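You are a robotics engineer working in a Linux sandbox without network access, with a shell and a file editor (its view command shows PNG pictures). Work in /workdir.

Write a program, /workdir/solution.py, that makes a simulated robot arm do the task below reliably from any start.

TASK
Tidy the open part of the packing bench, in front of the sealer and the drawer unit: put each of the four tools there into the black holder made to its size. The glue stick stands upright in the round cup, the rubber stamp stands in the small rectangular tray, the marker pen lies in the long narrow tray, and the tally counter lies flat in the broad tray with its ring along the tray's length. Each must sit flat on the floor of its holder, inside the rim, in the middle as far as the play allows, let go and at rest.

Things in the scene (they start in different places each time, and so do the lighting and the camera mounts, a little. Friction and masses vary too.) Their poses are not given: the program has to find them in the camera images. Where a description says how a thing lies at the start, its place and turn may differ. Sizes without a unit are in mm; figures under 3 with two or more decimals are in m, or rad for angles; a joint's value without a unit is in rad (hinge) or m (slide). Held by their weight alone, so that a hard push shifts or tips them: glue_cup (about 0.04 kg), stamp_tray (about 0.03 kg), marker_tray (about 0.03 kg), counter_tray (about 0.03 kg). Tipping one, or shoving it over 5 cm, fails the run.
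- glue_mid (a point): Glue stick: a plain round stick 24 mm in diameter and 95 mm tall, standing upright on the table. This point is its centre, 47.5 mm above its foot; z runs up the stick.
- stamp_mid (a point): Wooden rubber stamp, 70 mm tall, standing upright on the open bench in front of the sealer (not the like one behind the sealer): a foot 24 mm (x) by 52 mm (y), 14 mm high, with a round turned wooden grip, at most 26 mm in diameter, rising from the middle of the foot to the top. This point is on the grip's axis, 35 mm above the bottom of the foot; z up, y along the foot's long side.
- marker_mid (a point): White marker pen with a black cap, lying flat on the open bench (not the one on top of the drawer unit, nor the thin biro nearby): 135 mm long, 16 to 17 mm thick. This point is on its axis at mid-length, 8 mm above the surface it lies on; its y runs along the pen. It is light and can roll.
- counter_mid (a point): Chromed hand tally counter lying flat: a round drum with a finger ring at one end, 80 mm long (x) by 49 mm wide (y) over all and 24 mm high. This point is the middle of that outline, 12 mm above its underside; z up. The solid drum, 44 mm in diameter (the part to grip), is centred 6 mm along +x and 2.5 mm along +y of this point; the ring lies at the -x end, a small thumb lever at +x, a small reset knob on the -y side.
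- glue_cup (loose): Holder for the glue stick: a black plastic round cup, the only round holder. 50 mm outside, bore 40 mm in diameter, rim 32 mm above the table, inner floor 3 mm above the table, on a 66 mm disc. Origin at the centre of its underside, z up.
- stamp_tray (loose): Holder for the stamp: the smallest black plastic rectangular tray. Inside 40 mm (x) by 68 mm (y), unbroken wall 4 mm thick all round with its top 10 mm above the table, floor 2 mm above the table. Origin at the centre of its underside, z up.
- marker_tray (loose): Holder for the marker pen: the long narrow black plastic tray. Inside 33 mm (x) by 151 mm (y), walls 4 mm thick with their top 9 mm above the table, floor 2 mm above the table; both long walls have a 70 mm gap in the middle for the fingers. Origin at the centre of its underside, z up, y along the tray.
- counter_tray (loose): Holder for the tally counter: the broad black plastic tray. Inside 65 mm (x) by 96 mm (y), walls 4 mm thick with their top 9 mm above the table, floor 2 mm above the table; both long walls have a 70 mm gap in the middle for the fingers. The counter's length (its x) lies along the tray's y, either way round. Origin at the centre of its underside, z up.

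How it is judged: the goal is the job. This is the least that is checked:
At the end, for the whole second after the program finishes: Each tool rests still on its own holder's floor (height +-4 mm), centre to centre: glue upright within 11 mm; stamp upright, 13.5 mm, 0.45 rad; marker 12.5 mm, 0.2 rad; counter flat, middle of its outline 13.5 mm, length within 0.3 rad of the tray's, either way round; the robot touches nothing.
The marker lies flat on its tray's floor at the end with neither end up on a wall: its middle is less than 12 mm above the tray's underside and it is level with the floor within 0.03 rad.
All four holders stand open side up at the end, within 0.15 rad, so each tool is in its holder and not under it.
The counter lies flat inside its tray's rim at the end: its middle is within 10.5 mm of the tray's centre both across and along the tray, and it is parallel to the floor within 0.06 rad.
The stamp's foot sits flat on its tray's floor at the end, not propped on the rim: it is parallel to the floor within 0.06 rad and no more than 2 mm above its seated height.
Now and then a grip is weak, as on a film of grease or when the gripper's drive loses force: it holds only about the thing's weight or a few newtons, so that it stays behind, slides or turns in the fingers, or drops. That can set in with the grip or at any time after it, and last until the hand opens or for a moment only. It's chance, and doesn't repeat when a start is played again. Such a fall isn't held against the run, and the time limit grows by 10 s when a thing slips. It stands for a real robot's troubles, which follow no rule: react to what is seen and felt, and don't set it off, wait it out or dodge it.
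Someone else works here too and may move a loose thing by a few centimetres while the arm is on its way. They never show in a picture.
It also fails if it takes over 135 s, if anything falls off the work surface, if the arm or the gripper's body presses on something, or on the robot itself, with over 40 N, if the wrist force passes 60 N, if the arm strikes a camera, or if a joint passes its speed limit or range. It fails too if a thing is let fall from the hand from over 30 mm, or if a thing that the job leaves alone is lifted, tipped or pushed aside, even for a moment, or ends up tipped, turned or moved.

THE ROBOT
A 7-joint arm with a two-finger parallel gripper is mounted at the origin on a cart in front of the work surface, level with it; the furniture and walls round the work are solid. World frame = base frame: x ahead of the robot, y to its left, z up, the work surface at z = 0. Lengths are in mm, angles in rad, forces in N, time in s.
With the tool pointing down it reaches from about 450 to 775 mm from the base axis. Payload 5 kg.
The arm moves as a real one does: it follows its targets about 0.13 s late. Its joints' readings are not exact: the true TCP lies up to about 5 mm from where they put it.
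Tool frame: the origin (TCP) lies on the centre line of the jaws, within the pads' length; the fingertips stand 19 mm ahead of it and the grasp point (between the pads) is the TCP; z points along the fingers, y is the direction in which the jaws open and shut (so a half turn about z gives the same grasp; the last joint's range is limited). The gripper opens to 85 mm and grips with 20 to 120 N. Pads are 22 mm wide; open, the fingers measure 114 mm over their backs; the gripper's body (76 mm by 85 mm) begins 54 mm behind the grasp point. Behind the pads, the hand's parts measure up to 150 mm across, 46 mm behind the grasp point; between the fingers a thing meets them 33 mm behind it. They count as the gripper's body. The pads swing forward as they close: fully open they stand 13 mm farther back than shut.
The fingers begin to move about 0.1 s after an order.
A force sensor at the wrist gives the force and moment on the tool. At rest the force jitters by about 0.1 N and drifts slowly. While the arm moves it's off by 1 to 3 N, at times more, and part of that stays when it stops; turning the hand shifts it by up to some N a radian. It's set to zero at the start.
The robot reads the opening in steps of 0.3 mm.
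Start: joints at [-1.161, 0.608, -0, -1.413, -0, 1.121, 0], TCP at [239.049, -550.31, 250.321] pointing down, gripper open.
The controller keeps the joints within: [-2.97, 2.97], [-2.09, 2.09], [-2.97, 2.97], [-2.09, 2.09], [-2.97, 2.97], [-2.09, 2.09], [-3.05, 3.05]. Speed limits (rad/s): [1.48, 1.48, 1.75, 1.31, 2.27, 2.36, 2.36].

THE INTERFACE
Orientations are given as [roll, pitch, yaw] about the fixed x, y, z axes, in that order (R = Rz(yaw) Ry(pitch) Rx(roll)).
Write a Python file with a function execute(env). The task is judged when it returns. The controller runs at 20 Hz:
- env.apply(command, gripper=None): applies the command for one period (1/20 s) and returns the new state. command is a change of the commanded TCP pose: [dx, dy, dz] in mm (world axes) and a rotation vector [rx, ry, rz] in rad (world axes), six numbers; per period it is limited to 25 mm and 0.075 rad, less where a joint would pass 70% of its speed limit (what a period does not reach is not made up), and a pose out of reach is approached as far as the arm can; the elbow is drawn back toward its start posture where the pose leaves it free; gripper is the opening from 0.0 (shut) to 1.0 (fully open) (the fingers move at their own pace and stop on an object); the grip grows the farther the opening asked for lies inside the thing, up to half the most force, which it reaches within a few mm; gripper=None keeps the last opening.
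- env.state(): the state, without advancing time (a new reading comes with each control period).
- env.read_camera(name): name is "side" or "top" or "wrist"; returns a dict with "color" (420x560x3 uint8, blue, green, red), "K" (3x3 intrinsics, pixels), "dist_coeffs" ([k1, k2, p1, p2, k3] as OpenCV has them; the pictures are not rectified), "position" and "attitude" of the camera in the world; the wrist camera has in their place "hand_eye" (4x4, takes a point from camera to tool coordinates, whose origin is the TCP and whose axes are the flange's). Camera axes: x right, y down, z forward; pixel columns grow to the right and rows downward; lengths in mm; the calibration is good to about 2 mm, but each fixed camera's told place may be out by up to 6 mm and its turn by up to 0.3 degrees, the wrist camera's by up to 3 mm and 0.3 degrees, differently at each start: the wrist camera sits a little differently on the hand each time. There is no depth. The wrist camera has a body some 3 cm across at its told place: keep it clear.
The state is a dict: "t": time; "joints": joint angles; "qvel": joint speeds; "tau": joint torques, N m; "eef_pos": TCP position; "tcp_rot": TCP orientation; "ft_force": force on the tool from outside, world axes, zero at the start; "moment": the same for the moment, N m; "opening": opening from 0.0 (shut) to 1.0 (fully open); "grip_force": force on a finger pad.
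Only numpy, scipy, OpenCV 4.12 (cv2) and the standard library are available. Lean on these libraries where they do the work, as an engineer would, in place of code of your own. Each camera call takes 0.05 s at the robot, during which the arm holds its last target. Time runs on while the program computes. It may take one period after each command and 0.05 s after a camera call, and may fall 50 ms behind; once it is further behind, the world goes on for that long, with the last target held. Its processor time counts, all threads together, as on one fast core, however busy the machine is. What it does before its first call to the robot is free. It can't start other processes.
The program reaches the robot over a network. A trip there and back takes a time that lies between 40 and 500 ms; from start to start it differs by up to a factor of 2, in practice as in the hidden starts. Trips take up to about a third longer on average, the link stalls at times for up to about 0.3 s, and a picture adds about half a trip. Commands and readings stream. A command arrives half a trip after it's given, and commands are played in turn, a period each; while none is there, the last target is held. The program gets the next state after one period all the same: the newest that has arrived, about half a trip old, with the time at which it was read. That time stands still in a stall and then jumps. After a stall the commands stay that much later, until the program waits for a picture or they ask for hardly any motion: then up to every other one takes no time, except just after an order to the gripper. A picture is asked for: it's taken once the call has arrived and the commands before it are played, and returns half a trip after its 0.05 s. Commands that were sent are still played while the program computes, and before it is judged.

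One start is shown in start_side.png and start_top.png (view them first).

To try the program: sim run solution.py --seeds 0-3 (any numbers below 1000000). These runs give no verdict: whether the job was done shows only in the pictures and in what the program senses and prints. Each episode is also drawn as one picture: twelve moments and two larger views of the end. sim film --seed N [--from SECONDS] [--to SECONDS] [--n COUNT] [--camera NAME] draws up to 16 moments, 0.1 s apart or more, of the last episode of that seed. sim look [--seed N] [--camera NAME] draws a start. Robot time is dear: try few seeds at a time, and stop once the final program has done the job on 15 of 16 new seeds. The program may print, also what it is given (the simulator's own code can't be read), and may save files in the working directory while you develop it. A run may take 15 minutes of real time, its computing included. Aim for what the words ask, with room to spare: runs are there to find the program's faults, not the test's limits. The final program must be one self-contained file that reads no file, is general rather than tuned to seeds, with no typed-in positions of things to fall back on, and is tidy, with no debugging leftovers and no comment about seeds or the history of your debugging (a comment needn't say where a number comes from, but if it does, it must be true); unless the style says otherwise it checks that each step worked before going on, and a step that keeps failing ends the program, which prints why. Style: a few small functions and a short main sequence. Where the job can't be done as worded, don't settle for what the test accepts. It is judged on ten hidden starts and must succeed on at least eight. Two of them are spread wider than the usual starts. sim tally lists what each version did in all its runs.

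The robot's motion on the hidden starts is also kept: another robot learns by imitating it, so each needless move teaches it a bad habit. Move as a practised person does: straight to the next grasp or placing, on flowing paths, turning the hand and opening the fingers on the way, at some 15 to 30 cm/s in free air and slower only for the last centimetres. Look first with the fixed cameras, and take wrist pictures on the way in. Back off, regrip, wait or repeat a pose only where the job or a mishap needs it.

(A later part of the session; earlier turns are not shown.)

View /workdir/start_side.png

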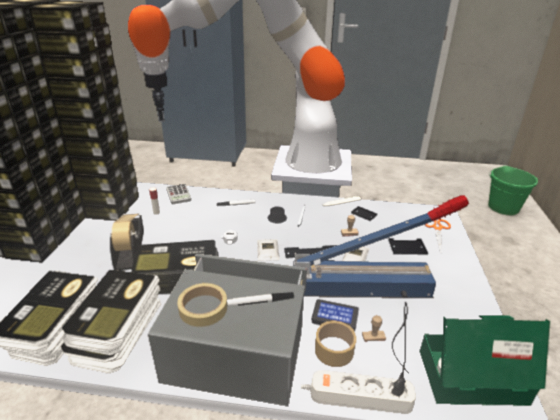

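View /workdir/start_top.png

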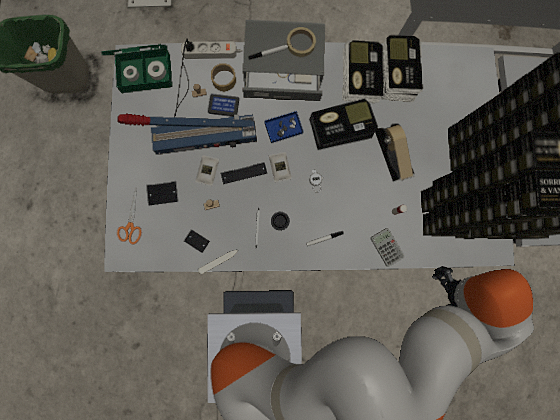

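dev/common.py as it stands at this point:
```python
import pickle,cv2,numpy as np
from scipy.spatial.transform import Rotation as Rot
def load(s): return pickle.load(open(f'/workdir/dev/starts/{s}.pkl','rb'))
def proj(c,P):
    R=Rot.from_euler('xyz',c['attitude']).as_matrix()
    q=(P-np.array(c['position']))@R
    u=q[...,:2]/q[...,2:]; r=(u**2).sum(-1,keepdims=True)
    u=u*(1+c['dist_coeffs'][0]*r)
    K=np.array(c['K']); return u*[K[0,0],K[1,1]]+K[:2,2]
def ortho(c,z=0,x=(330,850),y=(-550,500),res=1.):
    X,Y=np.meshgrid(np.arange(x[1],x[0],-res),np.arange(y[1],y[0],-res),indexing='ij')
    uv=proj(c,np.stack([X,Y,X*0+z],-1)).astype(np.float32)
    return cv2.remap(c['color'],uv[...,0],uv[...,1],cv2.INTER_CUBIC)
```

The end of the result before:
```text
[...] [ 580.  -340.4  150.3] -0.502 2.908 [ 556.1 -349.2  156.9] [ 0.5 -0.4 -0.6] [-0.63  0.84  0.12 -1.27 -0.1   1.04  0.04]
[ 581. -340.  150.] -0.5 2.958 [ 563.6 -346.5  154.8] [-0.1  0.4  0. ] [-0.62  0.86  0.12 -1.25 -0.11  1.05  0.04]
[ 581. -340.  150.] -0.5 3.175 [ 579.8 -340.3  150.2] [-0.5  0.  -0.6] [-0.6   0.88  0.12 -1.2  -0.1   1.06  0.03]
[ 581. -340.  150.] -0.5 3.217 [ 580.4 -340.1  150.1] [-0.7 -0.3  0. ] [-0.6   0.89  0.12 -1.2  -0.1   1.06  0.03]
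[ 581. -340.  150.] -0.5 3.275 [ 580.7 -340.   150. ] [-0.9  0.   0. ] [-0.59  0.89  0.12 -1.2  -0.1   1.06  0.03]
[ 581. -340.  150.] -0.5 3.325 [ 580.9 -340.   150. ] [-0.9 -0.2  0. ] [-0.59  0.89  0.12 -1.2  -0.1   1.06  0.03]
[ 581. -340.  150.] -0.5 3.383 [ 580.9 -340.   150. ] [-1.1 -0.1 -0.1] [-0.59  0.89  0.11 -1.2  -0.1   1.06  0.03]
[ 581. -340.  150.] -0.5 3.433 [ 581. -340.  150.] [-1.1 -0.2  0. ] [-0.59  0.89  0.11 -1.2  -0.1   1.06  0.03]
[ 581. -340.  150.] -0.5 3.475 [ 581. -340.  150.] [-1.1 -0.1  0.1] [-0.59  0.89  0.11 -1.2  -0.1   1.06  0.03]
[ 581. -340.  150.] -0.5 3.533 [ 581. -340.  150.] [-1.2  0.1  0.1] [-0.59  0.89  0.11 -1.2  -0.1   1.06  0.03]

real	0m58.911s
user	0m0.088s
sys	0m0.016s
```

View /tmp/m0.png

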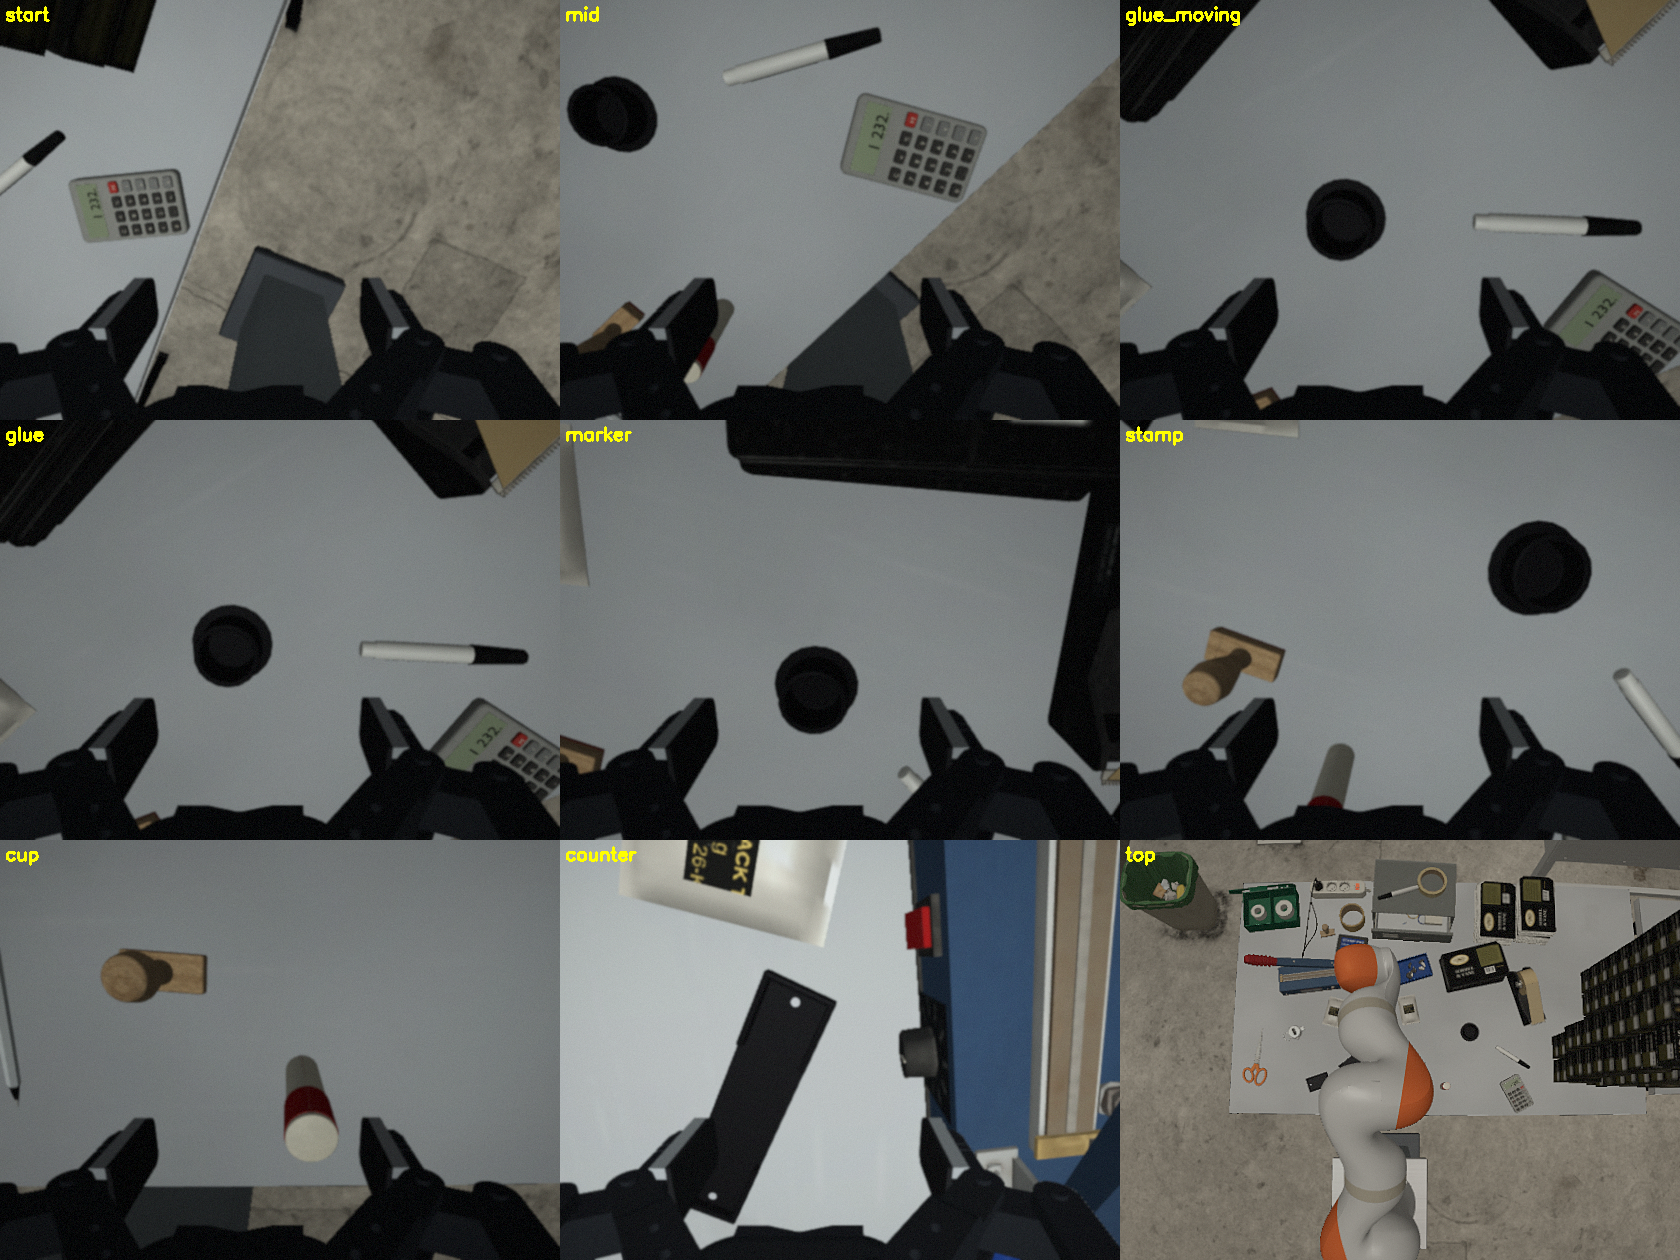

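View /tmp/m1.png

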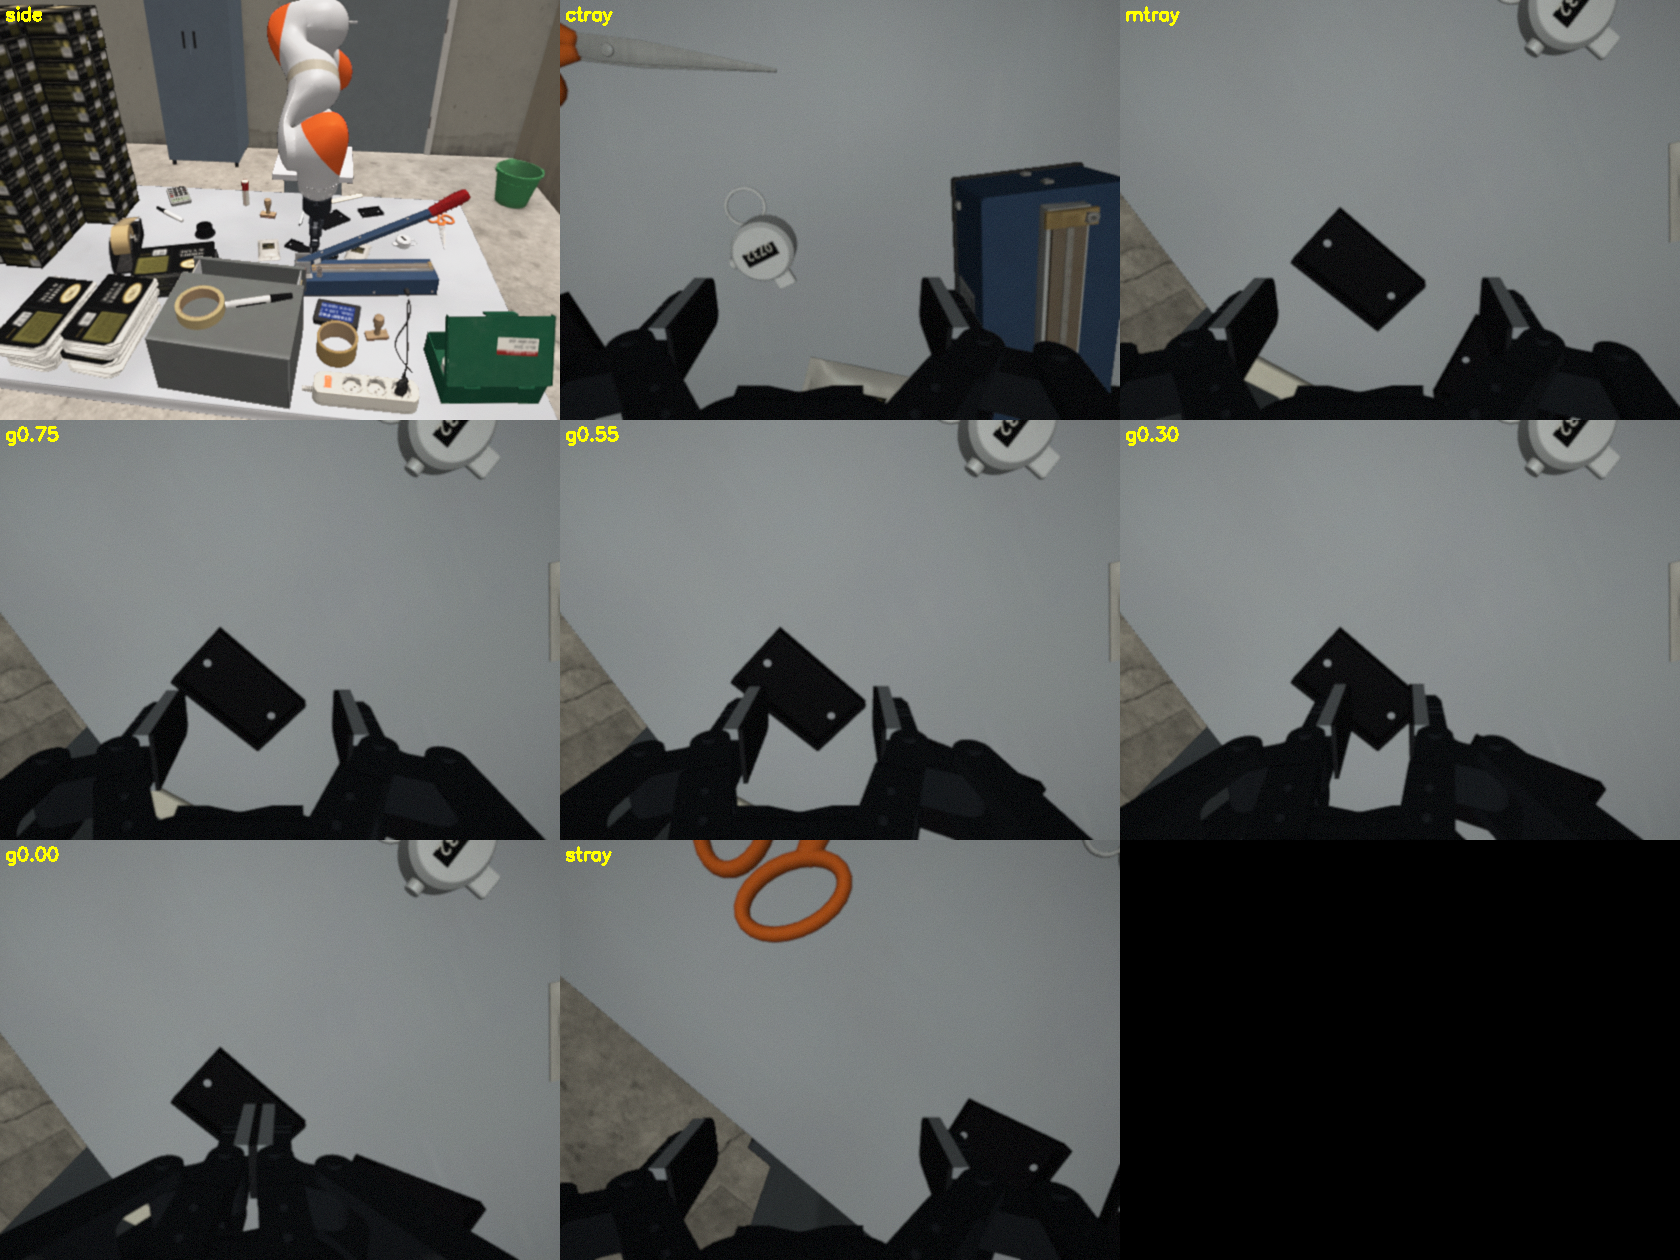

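```bash
cd /workdir/dev; python3 -c "
from common import *
D=[load(i) for i in range(4)]
for d in D:
  s=int(np.argmin([abs(d['top']['position'][1]-y) for y in (-46.46,-57.15,-64.675,-65.101)])); pickle.dump(d,open(f'starts/{s}.pkl','wb')); print(s)
log,pics=pickle.load(open('explore.pkl','rb'))
P={t:(c,b) for t,c,a,b in pics}
def w(t):
  c,s=P[t]; c=dict(c); T=np.eye(4); T[:3,:3]=Rot.from_euler('xyz',s['tcp_rot']).as_matrix(); T[:3,3]=s['eef_pos']; T=T@np.array(c['hand_eye']); c['position']=T[:3,3]; c['attitude']=Rot.from_matrix(T[:3,:3]).as_euler('xyz'); return c
def crop(t,x,y,r=70,f=4): return cv2.resize(P[t][0]['color'][max(y-r,0):max(y-r,0)+2*r,x-r:x+r],None,fx=f,fy=f,interpolation=cv2.INTER_CUBIC)
a=[crop('ctray',202,240),crop('mtray',450,40),crop('stamp',112,245),crop('cup',155,135),crop('cup',310,265),crop('marker',256,270)]
cv2.imwrite('/tmp/m0.png',(np.vstack([np.hstack(a[:3]),np.hstack(a[3:])])*1.5).clip(0,255))
o=ortho(w('ctray'),z=24,x=(520,640),y=(240,360),res=.15); 
o2=ortho(w('mtray'),z=24,x=(520,640),y=(240,360),res=.15); cv2.imwrite('/tmp/m1.png',np.hstack([o,o2])*1.4)
"
```

View /tmp/m0.png

View /tmp/m1.png

```text
2
1
3
0
[ WARN:0@3.000] global loadsave.cpp:1063 imwrite_ Unsupported depth image for selected encoder is fallbacked to CV_8U.
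```

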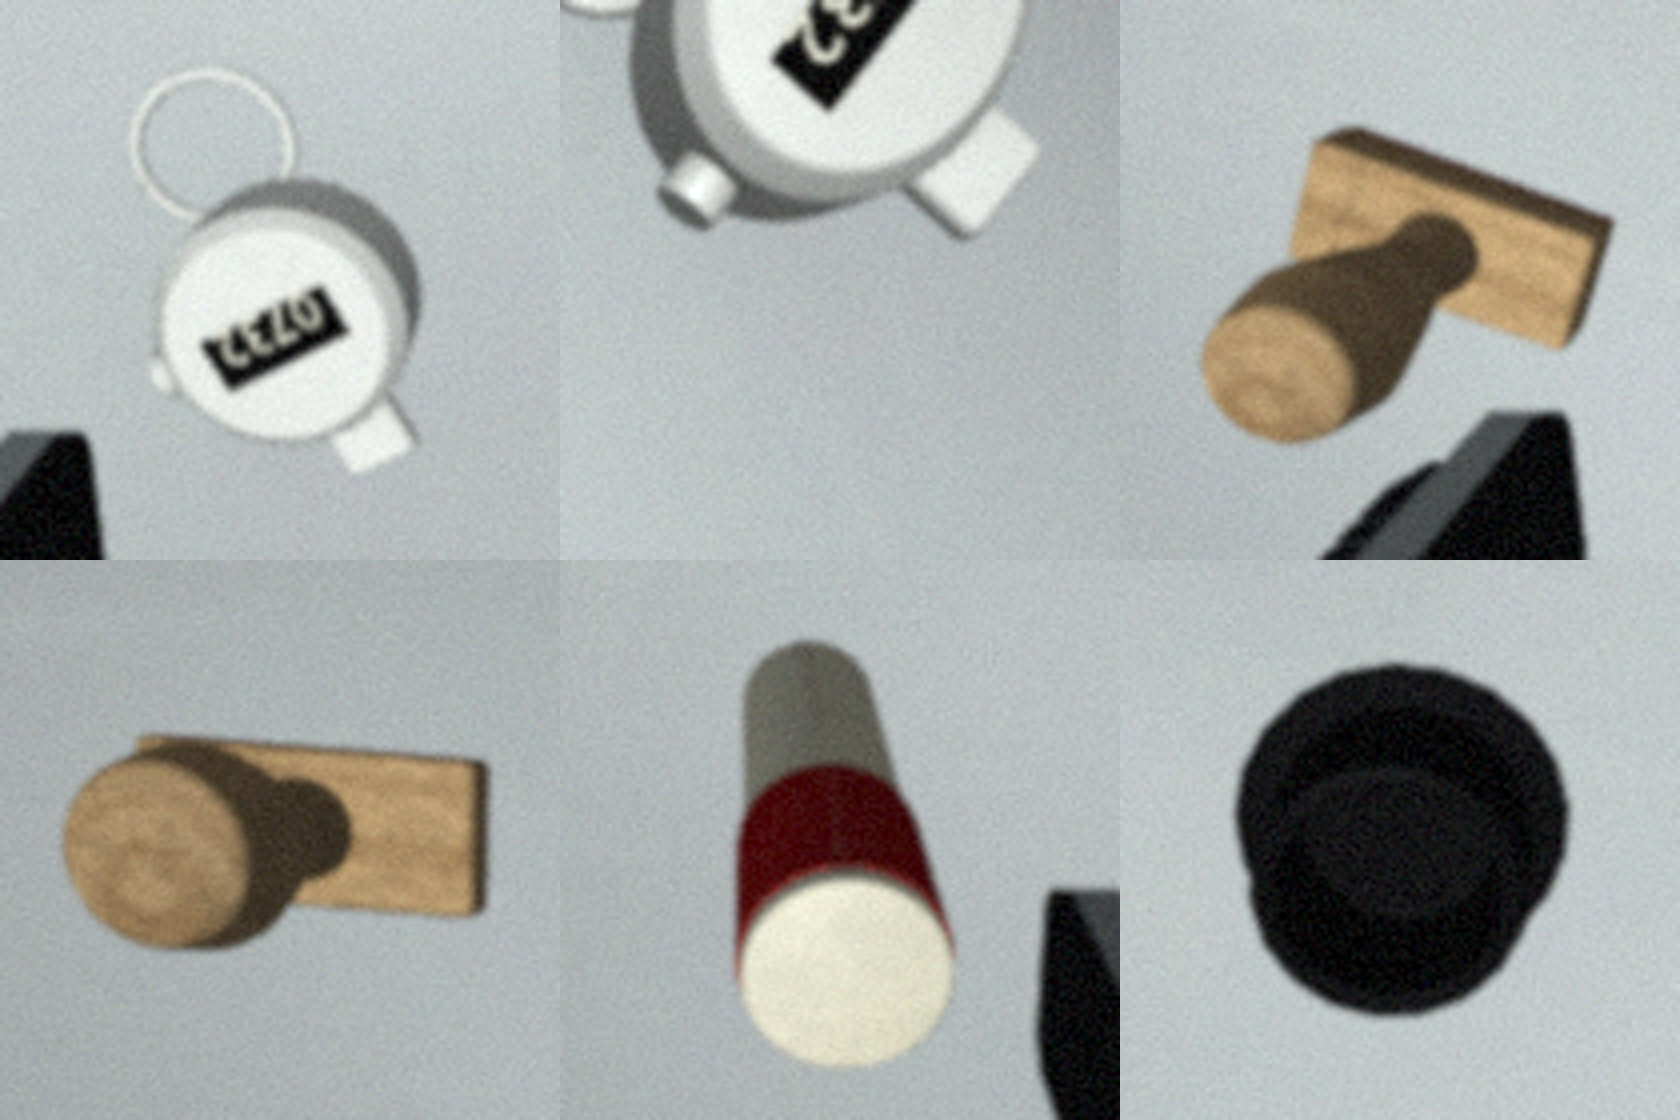

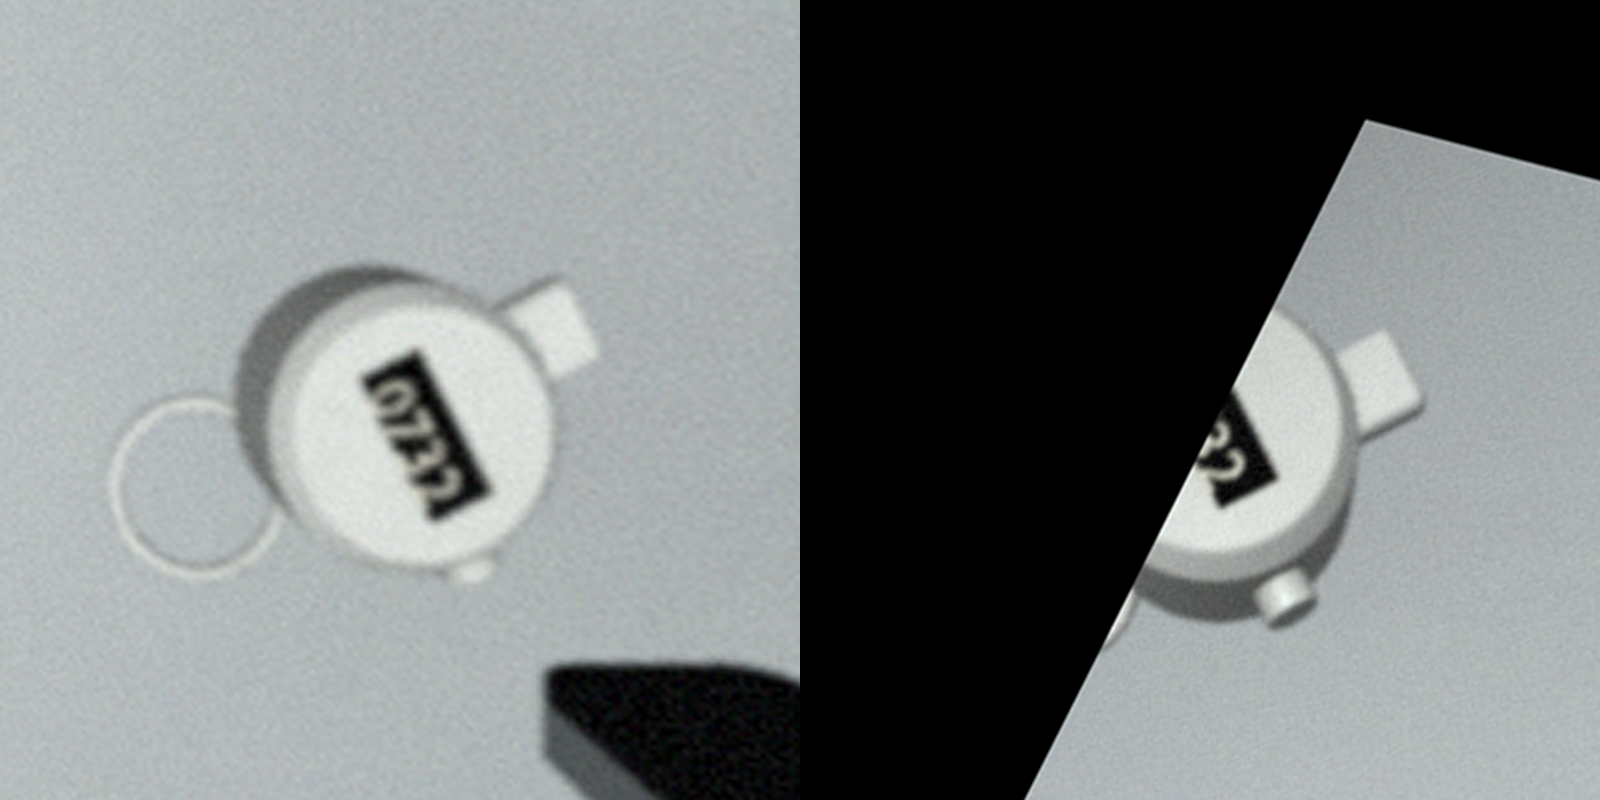

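```bash
cd /workdir/dev; cat > p1.py <<'E'
"""Put the four tools on the packing bench into their holders.

The top camera finds everything; the wrist camera refines each pose on the way in by fitting the
thing's outline to the picture.  Lengths are in mm, angles in rad, forces in N, times in s.
A thing's pose is a 4x4 matrix; a hand pose is (x, y, z, yaw, tilt about the jaw axis).
"""
from dataclasses import dataclass

import cv2
import numpy as np
from scipy.spatial.transform import Rotation

PI = np.pi

# ---------------------------------------------------------------- shapes

DARK, LIGHT, RED, WOOD, PLAIN = range(5)    # how a part stands out from its surroundings


def frame(position=(0, 0, 0), turn=(0, 0, 0)):
    pose = np.eye(4)
    pose[:3, :3] = cv2.Rodrigues(np.array(turn, float))[0]
    pose[:3, 3] = position
    return pose


def transform(pose, points):
    return points @ pose[:3, :3].T + pose[:3, 3]


def turned(pose, turn, about=None):
    """The pose turned by a rotation vector about a point (by default its own origin)."""
    about = pose[:3, 3] if about is None else about
    return frame(about, turn) @ frame(-about) @ pose


def box(xs, ys, zs):
    return np.array([(x, y, z) for x in xs for y in ys for z in zs], float)


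def lathe(*rings):
    """Corners of a round part, from (height, radius) pairs."""
    angles = np.linspace(0, 2 * PI, 24, endpoint=False)
    return np.array([(r * np.cos(a), r * np.sin(a), z) for z, r in rings for a in angles])


def along_y(points):
    return points[:, [0, 2, 1]]


def tray(width, length, height, gap):
    x, y = width / 2, length / 2
    walls = [box((-x, x), (side * gap / 2, side * y), (0, height)) for side in (-1, 1)]
    return [(DARK, part) for part in [box((-x, x), (-y, y), (0, 2))] + walls]


@dataclass(eq=False)
class Thing:
    name: str
    parts: list         # convex (colour, corners); the first is the patch of colour to search for
    symmetry: int       # in how many turns about z it looks the same; 0 if it is round
    rests: list = (frame(),)


DRUM = np.array([6, 2.5, 0])
CUP = Thing("glue cup", [(DARK, lathe((0, 33), (3, 33))), (DARK, lathe((3, 25), (32, 25)))], 0)
STAMP_TRAY = Thing("stamp tray", [(DARK, box((-24, 24), (-38, 38), (0, 10)))], 2)
MARKER_TRAY = Thing("marker tray", tray(41, 159, 9, 70), 2)
COUNTER_TRAY = Thing("counter tray", tray(73, 104, 9, 70), 2)
GLUE = Thing("glue stick", [(LIGHT, lathe((95, 11.6))), (RED, lathe((58, 12), (92, 12))), (PLAIN, lathe((0, 11.6), (58, 11.6)))], 0)
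STAMP = Thing("stamp", [(WOOD, box((-12, 12), (-26, 26), (0, 14))), (WOOD, lathe((14, 7), (28, 7))),
                        (WOOD, lathe((28, 7), (56, 13), (70, 10.5)))], 2)
MARKER = Thing("marker", [(LIGHT, along_y(lathe((-67.5, 7.5), (22, 8))) + (0, 0, 8)), (DARK, along_y(lathe((22, 8.5), (67.5, 7.5))) + (0, 0, 8))], 1)
COUNTER = Thing("counter", [(LIGHT, lathe((24, 19.5)) + DRUM), (DARK, box((-5, 5), (-12, 12), (24.2,)) + DRUM),
                            (LIGHT, box((21, 34), (-6.5, 6.5), (20,)) + DRUM), (PLAIN, lathe((0, 22), (20, 22)) + DRUM)], 1)

# ---------------------------------------------------------------- vision


class View:
    """A rectified picture with its camera's pose."""

    def __init__(self, shot, pose):
        self.K = np.array(shot["K"], float)
        self.pose = pose
        self.image = cv2.undistort(shot["color"], self.K, np.array(shot["dist_coeffs"], float))
        blue, green, red = cv2.split(cv2.log(cv2.GaussianBlur(self.image.astype(np.float32), (3, 3), 0.6) + 30))
        light = (blue + green + red) / 3
        self.contrast = [light / -0.35, light / 0.12, (red - green) / 0.3, (red - blue) / 0.25, light / 0.15]
        self.clear = np.zeros(light.shape, np.float32)
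        self.clear[3:-3, 3:-3] = 1

    def local(self, points):
        return (points - self.pose[:3, 3]) @ self.pose[:3, :3]

    def project(self, points):
        local = self.local(points)
        return local[..., :2] / np.maximum(local[..., 2:], 10) * self.K[0, 0] + self.K[:2, 2]

    def on_level(self, pixels, z):
        """Where the rays through these pixels meet the height z."""
        flat = (np.atleast_2d(pixels) - self.K[:2, 2]) / self.K[0, 0]
        rays = np.c_[flat, np.ones(len(flat))] @ self.pose[:3, :3].T
        return self.pose[:3, 3] + rays * ((z - self.pose[2, 3]) / rays[:, 2:])

    def without(self, parts, pose, margin=5):
        """The same view with these parts' pixels left out of every fit."""
        view = object.__new__(View)
        view.__dict__.update(self.__dict__, clear=self.clear.copy())
        for _, corners in parts:
            hull = cv2.convexHull(self.project(transform(pose, corners)).round().astype(np.int32))
            cv2.fillConvexPoly(view.clear, hull, 0)
            cv2.polylines(view.clear, [hull], True, 0, 2 * margin)
        return view


def sample(image, pixels):
    return cv2.remap(image, pixels.astype(np.float32), None, cv2.INTER_LINEAR)


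def outline(view, parts, pose, spacing):
    """Points on the visible edges of the parts, with their outward picture normals and colours."""
    rims = []
    for colour, corners in parts:
        points = transform(pose, corners)
        depth = np.linalg.norm(points.mean(0) - view.pose[:3, 3])
        pixels = view.project(points)
        order = cv2.convexHull(pixels.astype(np.float32), returnPoints=False)[:, 0]
        order = np.append(order, order[0])
        points, pixels = points[order], pixels[order]
        sides = np.diff(pixels, axis=0)
        lengths = np.hypot(*sides.T) + 1e-9
        normals = sides[:, ::-1] * (1, -1) / lengths[:, None]
        ends = np.cumsum(lengths)
        step = spacing * view.K[0, 0] / depth
        at = np.arange(min(step, ends[-1]) / 2, ends[-1], step)
        side = np.searchsorted(ends, at)
        back = ((ends[side] - at) / lengths[side])[:, None]
        rims.append((colour, depth, normals, (normals * pixels[1:]).sum(1),
                     points[side] * back + points[side + 1] * (1 - back), normals[side]))
    points, normals = (np.concatenate([rim[i] for rim in rims]) for i in (4, 5))
    colours, depths = (np.concatenate([np.full(len(rim[4]), rim[i]) for rim in rims]) for i in (0, 1))
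    outside = view.project(points) + normals
    seen = np.ones(len(points), bool)
    for colour, depth, planes, offsets, _, _ in rims:
        covered = (outside @ planes.T < offsets).all(1)
        seen &= ~(covered & ((depths > depth) | (colours == colour)))
    return points[seen], normals[seen], colours[seen]


def match(view, parts, pose, shifts=np.zeros((1, 3))):
    """For each shift of the pose, how well the outline agrees with the picture (1 at best)."""
    points, normals, colours = outline(view, parts, pose, spacing=5)
    reach = max(1.2, 2.2 * view.K[0, 0] / np.linalg.norm(pose[:3, 3] - view.pose[:3, 3]))
    total, count = np.zeros(len(shifts)), np.zeros(len(shifts))
    for colour in set(colours):
        pixels = view.project(points[colours == colour] + shifts[:, None])
        across = normals[colours == colour] * reach
        step = sample(view.contrast[colour], pixels - across) - sample(view.contrast[colour], pixels + across)
        clear = sample(view.clear, pixels)
        total += (np.clip(abs(step) if colour == PLAIN else step, -1, 1) * clear).sum(1)
        count += clear.sum(1)
    return 1.1 * total / (count + 0.1 * len(points) + 1e-9)


def refine(view, parts, start, slack):
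    """Pull the outline onto the picture's edges; slack is how far each of the six freedoms may give."""
    pose, moved = start, np.zeros(6)
    scale = view.K[0, 0] / np.linalg.norm(start[:3, 3] - view.pose[:3, 3])
    for reach in (5, 4, 3, 2, 1.5, 1.5):
        points, normals, colours = outline(view, parts, pose, spacing=2)
        pixels = view.project(points)
        offsets = np.linspace(-1, 1, 25) * max(2, reach * scale)
        lines = pixels[:, None] + normals[:, None] * offsets[:, None]
        fall = np.zeros((len(points), len(offsets)))
        for colour in set(colours):
            image, rows = view.contrast[colour], colours == colour
            across = 0.7 * normals[rows, None]
            step = sample(image, lines[rows] - across) - sample(image, lines[rows] + across)
            fall[rows] = np.maximum(abs(step) if colour == PLAIN else step, 0)
        peak = fall.max(1, keepdims=True)
        crest = np.maximum(fall - 0.7 * peak, 0) + 1e-9
        error = crest @ offsets / crest.sum(1)
        weight = np.clip(peak[:, 0] / 0.4 - 0.3, 0, 1) * sample(view.clear, pixels[None])[0]
        weight /= (1 + (error / (0.4 * offsets[-1])) ** 2) ** 2
        slopes = np.stack([((view.project(points + axis) - pixels) * normals).sum(1) for axis in np.eye(3)], 1)
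        jacobian = np.c_[slopes, np.cross(points - pose[:3, 3], slopes)]
        prior = 1 / np.square(slack)
        step = np.linalg.solve(jacobian.T @ (jacobian * weight[:, None]) + np.diag(prior),
                               jacobian.T @ (weight * error) - prior * moved)
        moved += step
        pose = frame(step[:3]) @ turned(pose, step[3:])
    return pose


def grid(xs, ys, zs, step=3):
    axes = [np.arange(low, high + 0.1, step) for low, high in (xs, ys, zs)]
    return np.stack(np.meshgrid(*axes), -1).reshape(-1, 3)


def search(view, parts, poses, shifts, slack):
    """The best fit, as (score, pose), among these poses moved by these shifts."""
    tried = []
    for pose in poses:
        scores = match(view, parts, pose, shifts)
        tried.append((scores.max(), frame(shifts[scores.argmax()]) @ pose))
    fits = [refine(view, parts, pose, slack) for _, pose in sorted(tried, key=lambda t: -t[0])[:2]]
    return max(((match(view, parts, pose)[0], pose) for pose in fits), key=lambda t: t[0])


def in_zone(points):
    """The open part of the bench within the arm's reach."""
    x, y = points[..., 0], points[..., 1]
    return (x > 295) & (x < 735) & (y > -600) & (y < 500) & (np.hypot(x, y) < 800)


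def relative_colour(view):
    """The picture divided by the colour that the bare bench has at each place in it."""
    image = view.image.astype(np.float32)
    small = cv2.resize(image, None, fx=0.125, fy=0.125, interpolation=cv2.INTER_AREA)
    pixels = np.stack(np.meshgrid(*(np.arange(n) * 8 + 4.0 for n in small.shape[1::-1])), -1)
    bench = in_zone(view.on_level(pixels.reshape(-1, 2), 0)).reshape(small.shape[:2]) & (small.min(2) > 50)
    colour = np.median(small[bench], axis=0) if bench.any() else small.mean((0, 1))
    for tolerance in (0.2, 0.1, 0.06):
        bare = (bench & (abs(small / colour - 1).max(2) < tolerance)).astype(np.float32)[..., None]
        spread = [cv2.GaussianBlur(a, (0, 0), 4) for a in (small * bare, bare.repeat(3, 2))]
        colour = (spread[0] + 1e-4 * colour) / (spread[1] + 1e-4)
    return image / cv2.resize(colour.astype(np.float32), image.shape[1::-1])


def patches(view, relative, colour):
    """Centre pixel, area in mm2 and direction of each patch of this colour in the zone."""
    blue, green, red = cv2.split(cv2.GaussianBlur(relative, (3, 3), 0.6))
    mask = {DARK: np.maximum(red, blue) < 0.65, LIGHT: green > 1.07, WOOD: red > 1.25 * blue + 0.03,
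            RED: red > 1.3 * green + 0.03}[colour] & (view.clear > 0)
    for contour in cv2.findContours(mask.astype(np.uint8), cv2.RETR_LIST, cv2.CHAIN_APPROX_NONE)[0]:
        rim = view.on_level(contour[:, 0], 0)
        if len(rim) > 5 and in_zone(rim.mean(0)):
            centre, (length, width), angle = cv2.minAreaRect(rim[:, :2].astype(np.float32))
            yield view.project(np.array([*centre, 0])), length * width, np.radians(angle) + (length > width) * PI / 2


def find(view, relative, thing):
    """The best fit, as (score, pose), of a thing anywhere in the zone."""
    colour, corners = thing.parts[0]
    size = np.prod(np.ptp(corners, axis=0)[:2])
    poses = []
    for pixel, area, angle in patches(view, relative, colour):
        if 0.3 < area / size < 2.5:
            for rest in thing.rests:
                count = 1 if thing.symmetry == 0 else (2 if size > 1450 and colour==DARK or thing is MARKER else 16) // thing.symmetry
                for yaw in angle + np.arange(count) * 2 * PI / max(thing.symmetry, 1) / count:
                    pose = frame(turn=(0, 0, yaw)) @ rest
                    centre = transform(pose, corners.mean(0))
                    poses.append(frame(view.on_level(pixel, centre[2])[0] - centre) @ pose)
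    if not poses:
        return 0, None
    return search(view, thing.parts, poses, grid((-12, 12), (-12, 12), (0, 0)), (20, 20, 0.01, 0.001, 0.001, 0.3))
E
cat > t1.py <<'E'
from p1 import *
import time
from common import load
def fixed(c):
    T=np.eye(4); T[:3,:3]=Rotation.from_euler('xyz',c['attitude']).as_matrix(); T[:3,3]=c['position']; return View(c,T)
def draw(im,v,parts,T,f=1,off=(0,0)):
    P,n,c=outline(v,parts,T,1.5)
    for p,k in zip(v.project(P),c): cv2.circle(im,tuple(((p-off+.5)*f).astype(int).tolist()),1,[(0,255,0),(255,0,0),(0,255,255),(255,255,0),(255,0,255)][k],-1)
ALL=[CUP,STAMP_TRAY,MARKER_TRAY,COUNTER_TRAY,GLUE,STAMP,MARKER,COUNTER]
if __name__=='__main__':
  ims=[]
  for s in range(24):
    t=time.process_time(); v=fixed(load(s)['top']); rel=relative_colour(v); out=[]
    R=[find(v,rel,th) for th in ALL]; t=time.process_time()-t
    im=cv2.resize(v.image[130:280,100:450],None,fx=2.4,fy=2.4,interpolation=cv2.INTER_CUBIC)
    for th,(sc,T) in zip(ALL,R):
        if T is not None: draw(im,v,th.parts,T,2.4,(100,130))
    print(s,' '.join('%.2f'%r[0] for r in R),'%.2fs'%t); ims.append(im)
  for k in range(3): cv2.imwrite(f'/tmp/m{k}.png',np.vstack([np.hstack(ims[k*8+i:k*8+i+2]) for i in range(0,8,2)]))
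E
python3 t1.py
```

View /tmp/m0.png

```text
0 1.00 1.00 1.00 1.00 0.64 0.96 0.60 0.93 1.18s
1 1.00 1.00 1.00 1.00 0.68 0.91 0.59 0.86 1.16s
2 1.00 1.00 1.00 1.00 0.68 0.94 0.69 0.81 0.93s
3 1.00 1.00 1.00 1.00 0.64 0.91 0.65 0.89 1.34s
4 1.00 1.00 1.00 0.99 0.77 0.91 0.77 0.77 1.34s
5 1.00 1.00 1.00 1.00 0.69 0.95 0.85 0.64 1.29s
6 1.00 0.99 1.00 1.00 0.64 0.82 0.68 0.30 0.82s
7 1.00 1.00 1.00 1.00 0.66 0.96 0.79 0.69 1.09s
8 1.00 1.00 1.00 1.00 0.72 0.91 0.58 0.83 1.07s
9 1.00 1.00 1.00 1.00 0.74 0.90 0.70 0.86 1.09s
10 1.00 1.00 1.00 1.00 0.72 0.76 0.61 0.83 1.07s
11 1.00 1.00 1.00 1.00 0.69 0.94 0.68 0.82 1.02s
12 1.00 1.00 1.00 1.00 0.66 0.93 0.74 0.78 1.06s
13 1.00 1.00 1.00 1.00 0.60 0.86 0.63 0.33 0.96s
14 1.00 1.00 1.00 1.00 0.72 0.90 0.68 0.84 1.15s
15 1.00 1.00 1.00 1.00 0.66 0.87 0.80 0.66 1.11s
16 1.00 1.00 1.00 1.00 0.66 0.92 0.50 0.80 1.07s
17 1.00 0.99 1.00 1.00 0.61 0.85 0.73 0.29 0.93s
18 1.00 1.00 1.00 1.00 0.71 0.88 0.65 0.86 0.89s
19 1.00 1.00 1.00 1.00 0.67 0.93 0.59 0.62 1.09s
20 1.00 1.00 1.00 1.00 0.67 0.66 0.53 0.82 1.22s
21 1.00 1.00 0.99 1.00 0.61 0.78 0.62 0.83 1.11s
22 1.00 1.00 1.00 1.00 0.73 0.95 0.92 0.62 1.29s
23 1.00 1.00 1.00 1.00 0.66 0.93 0.68 0.79 1.32s
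```

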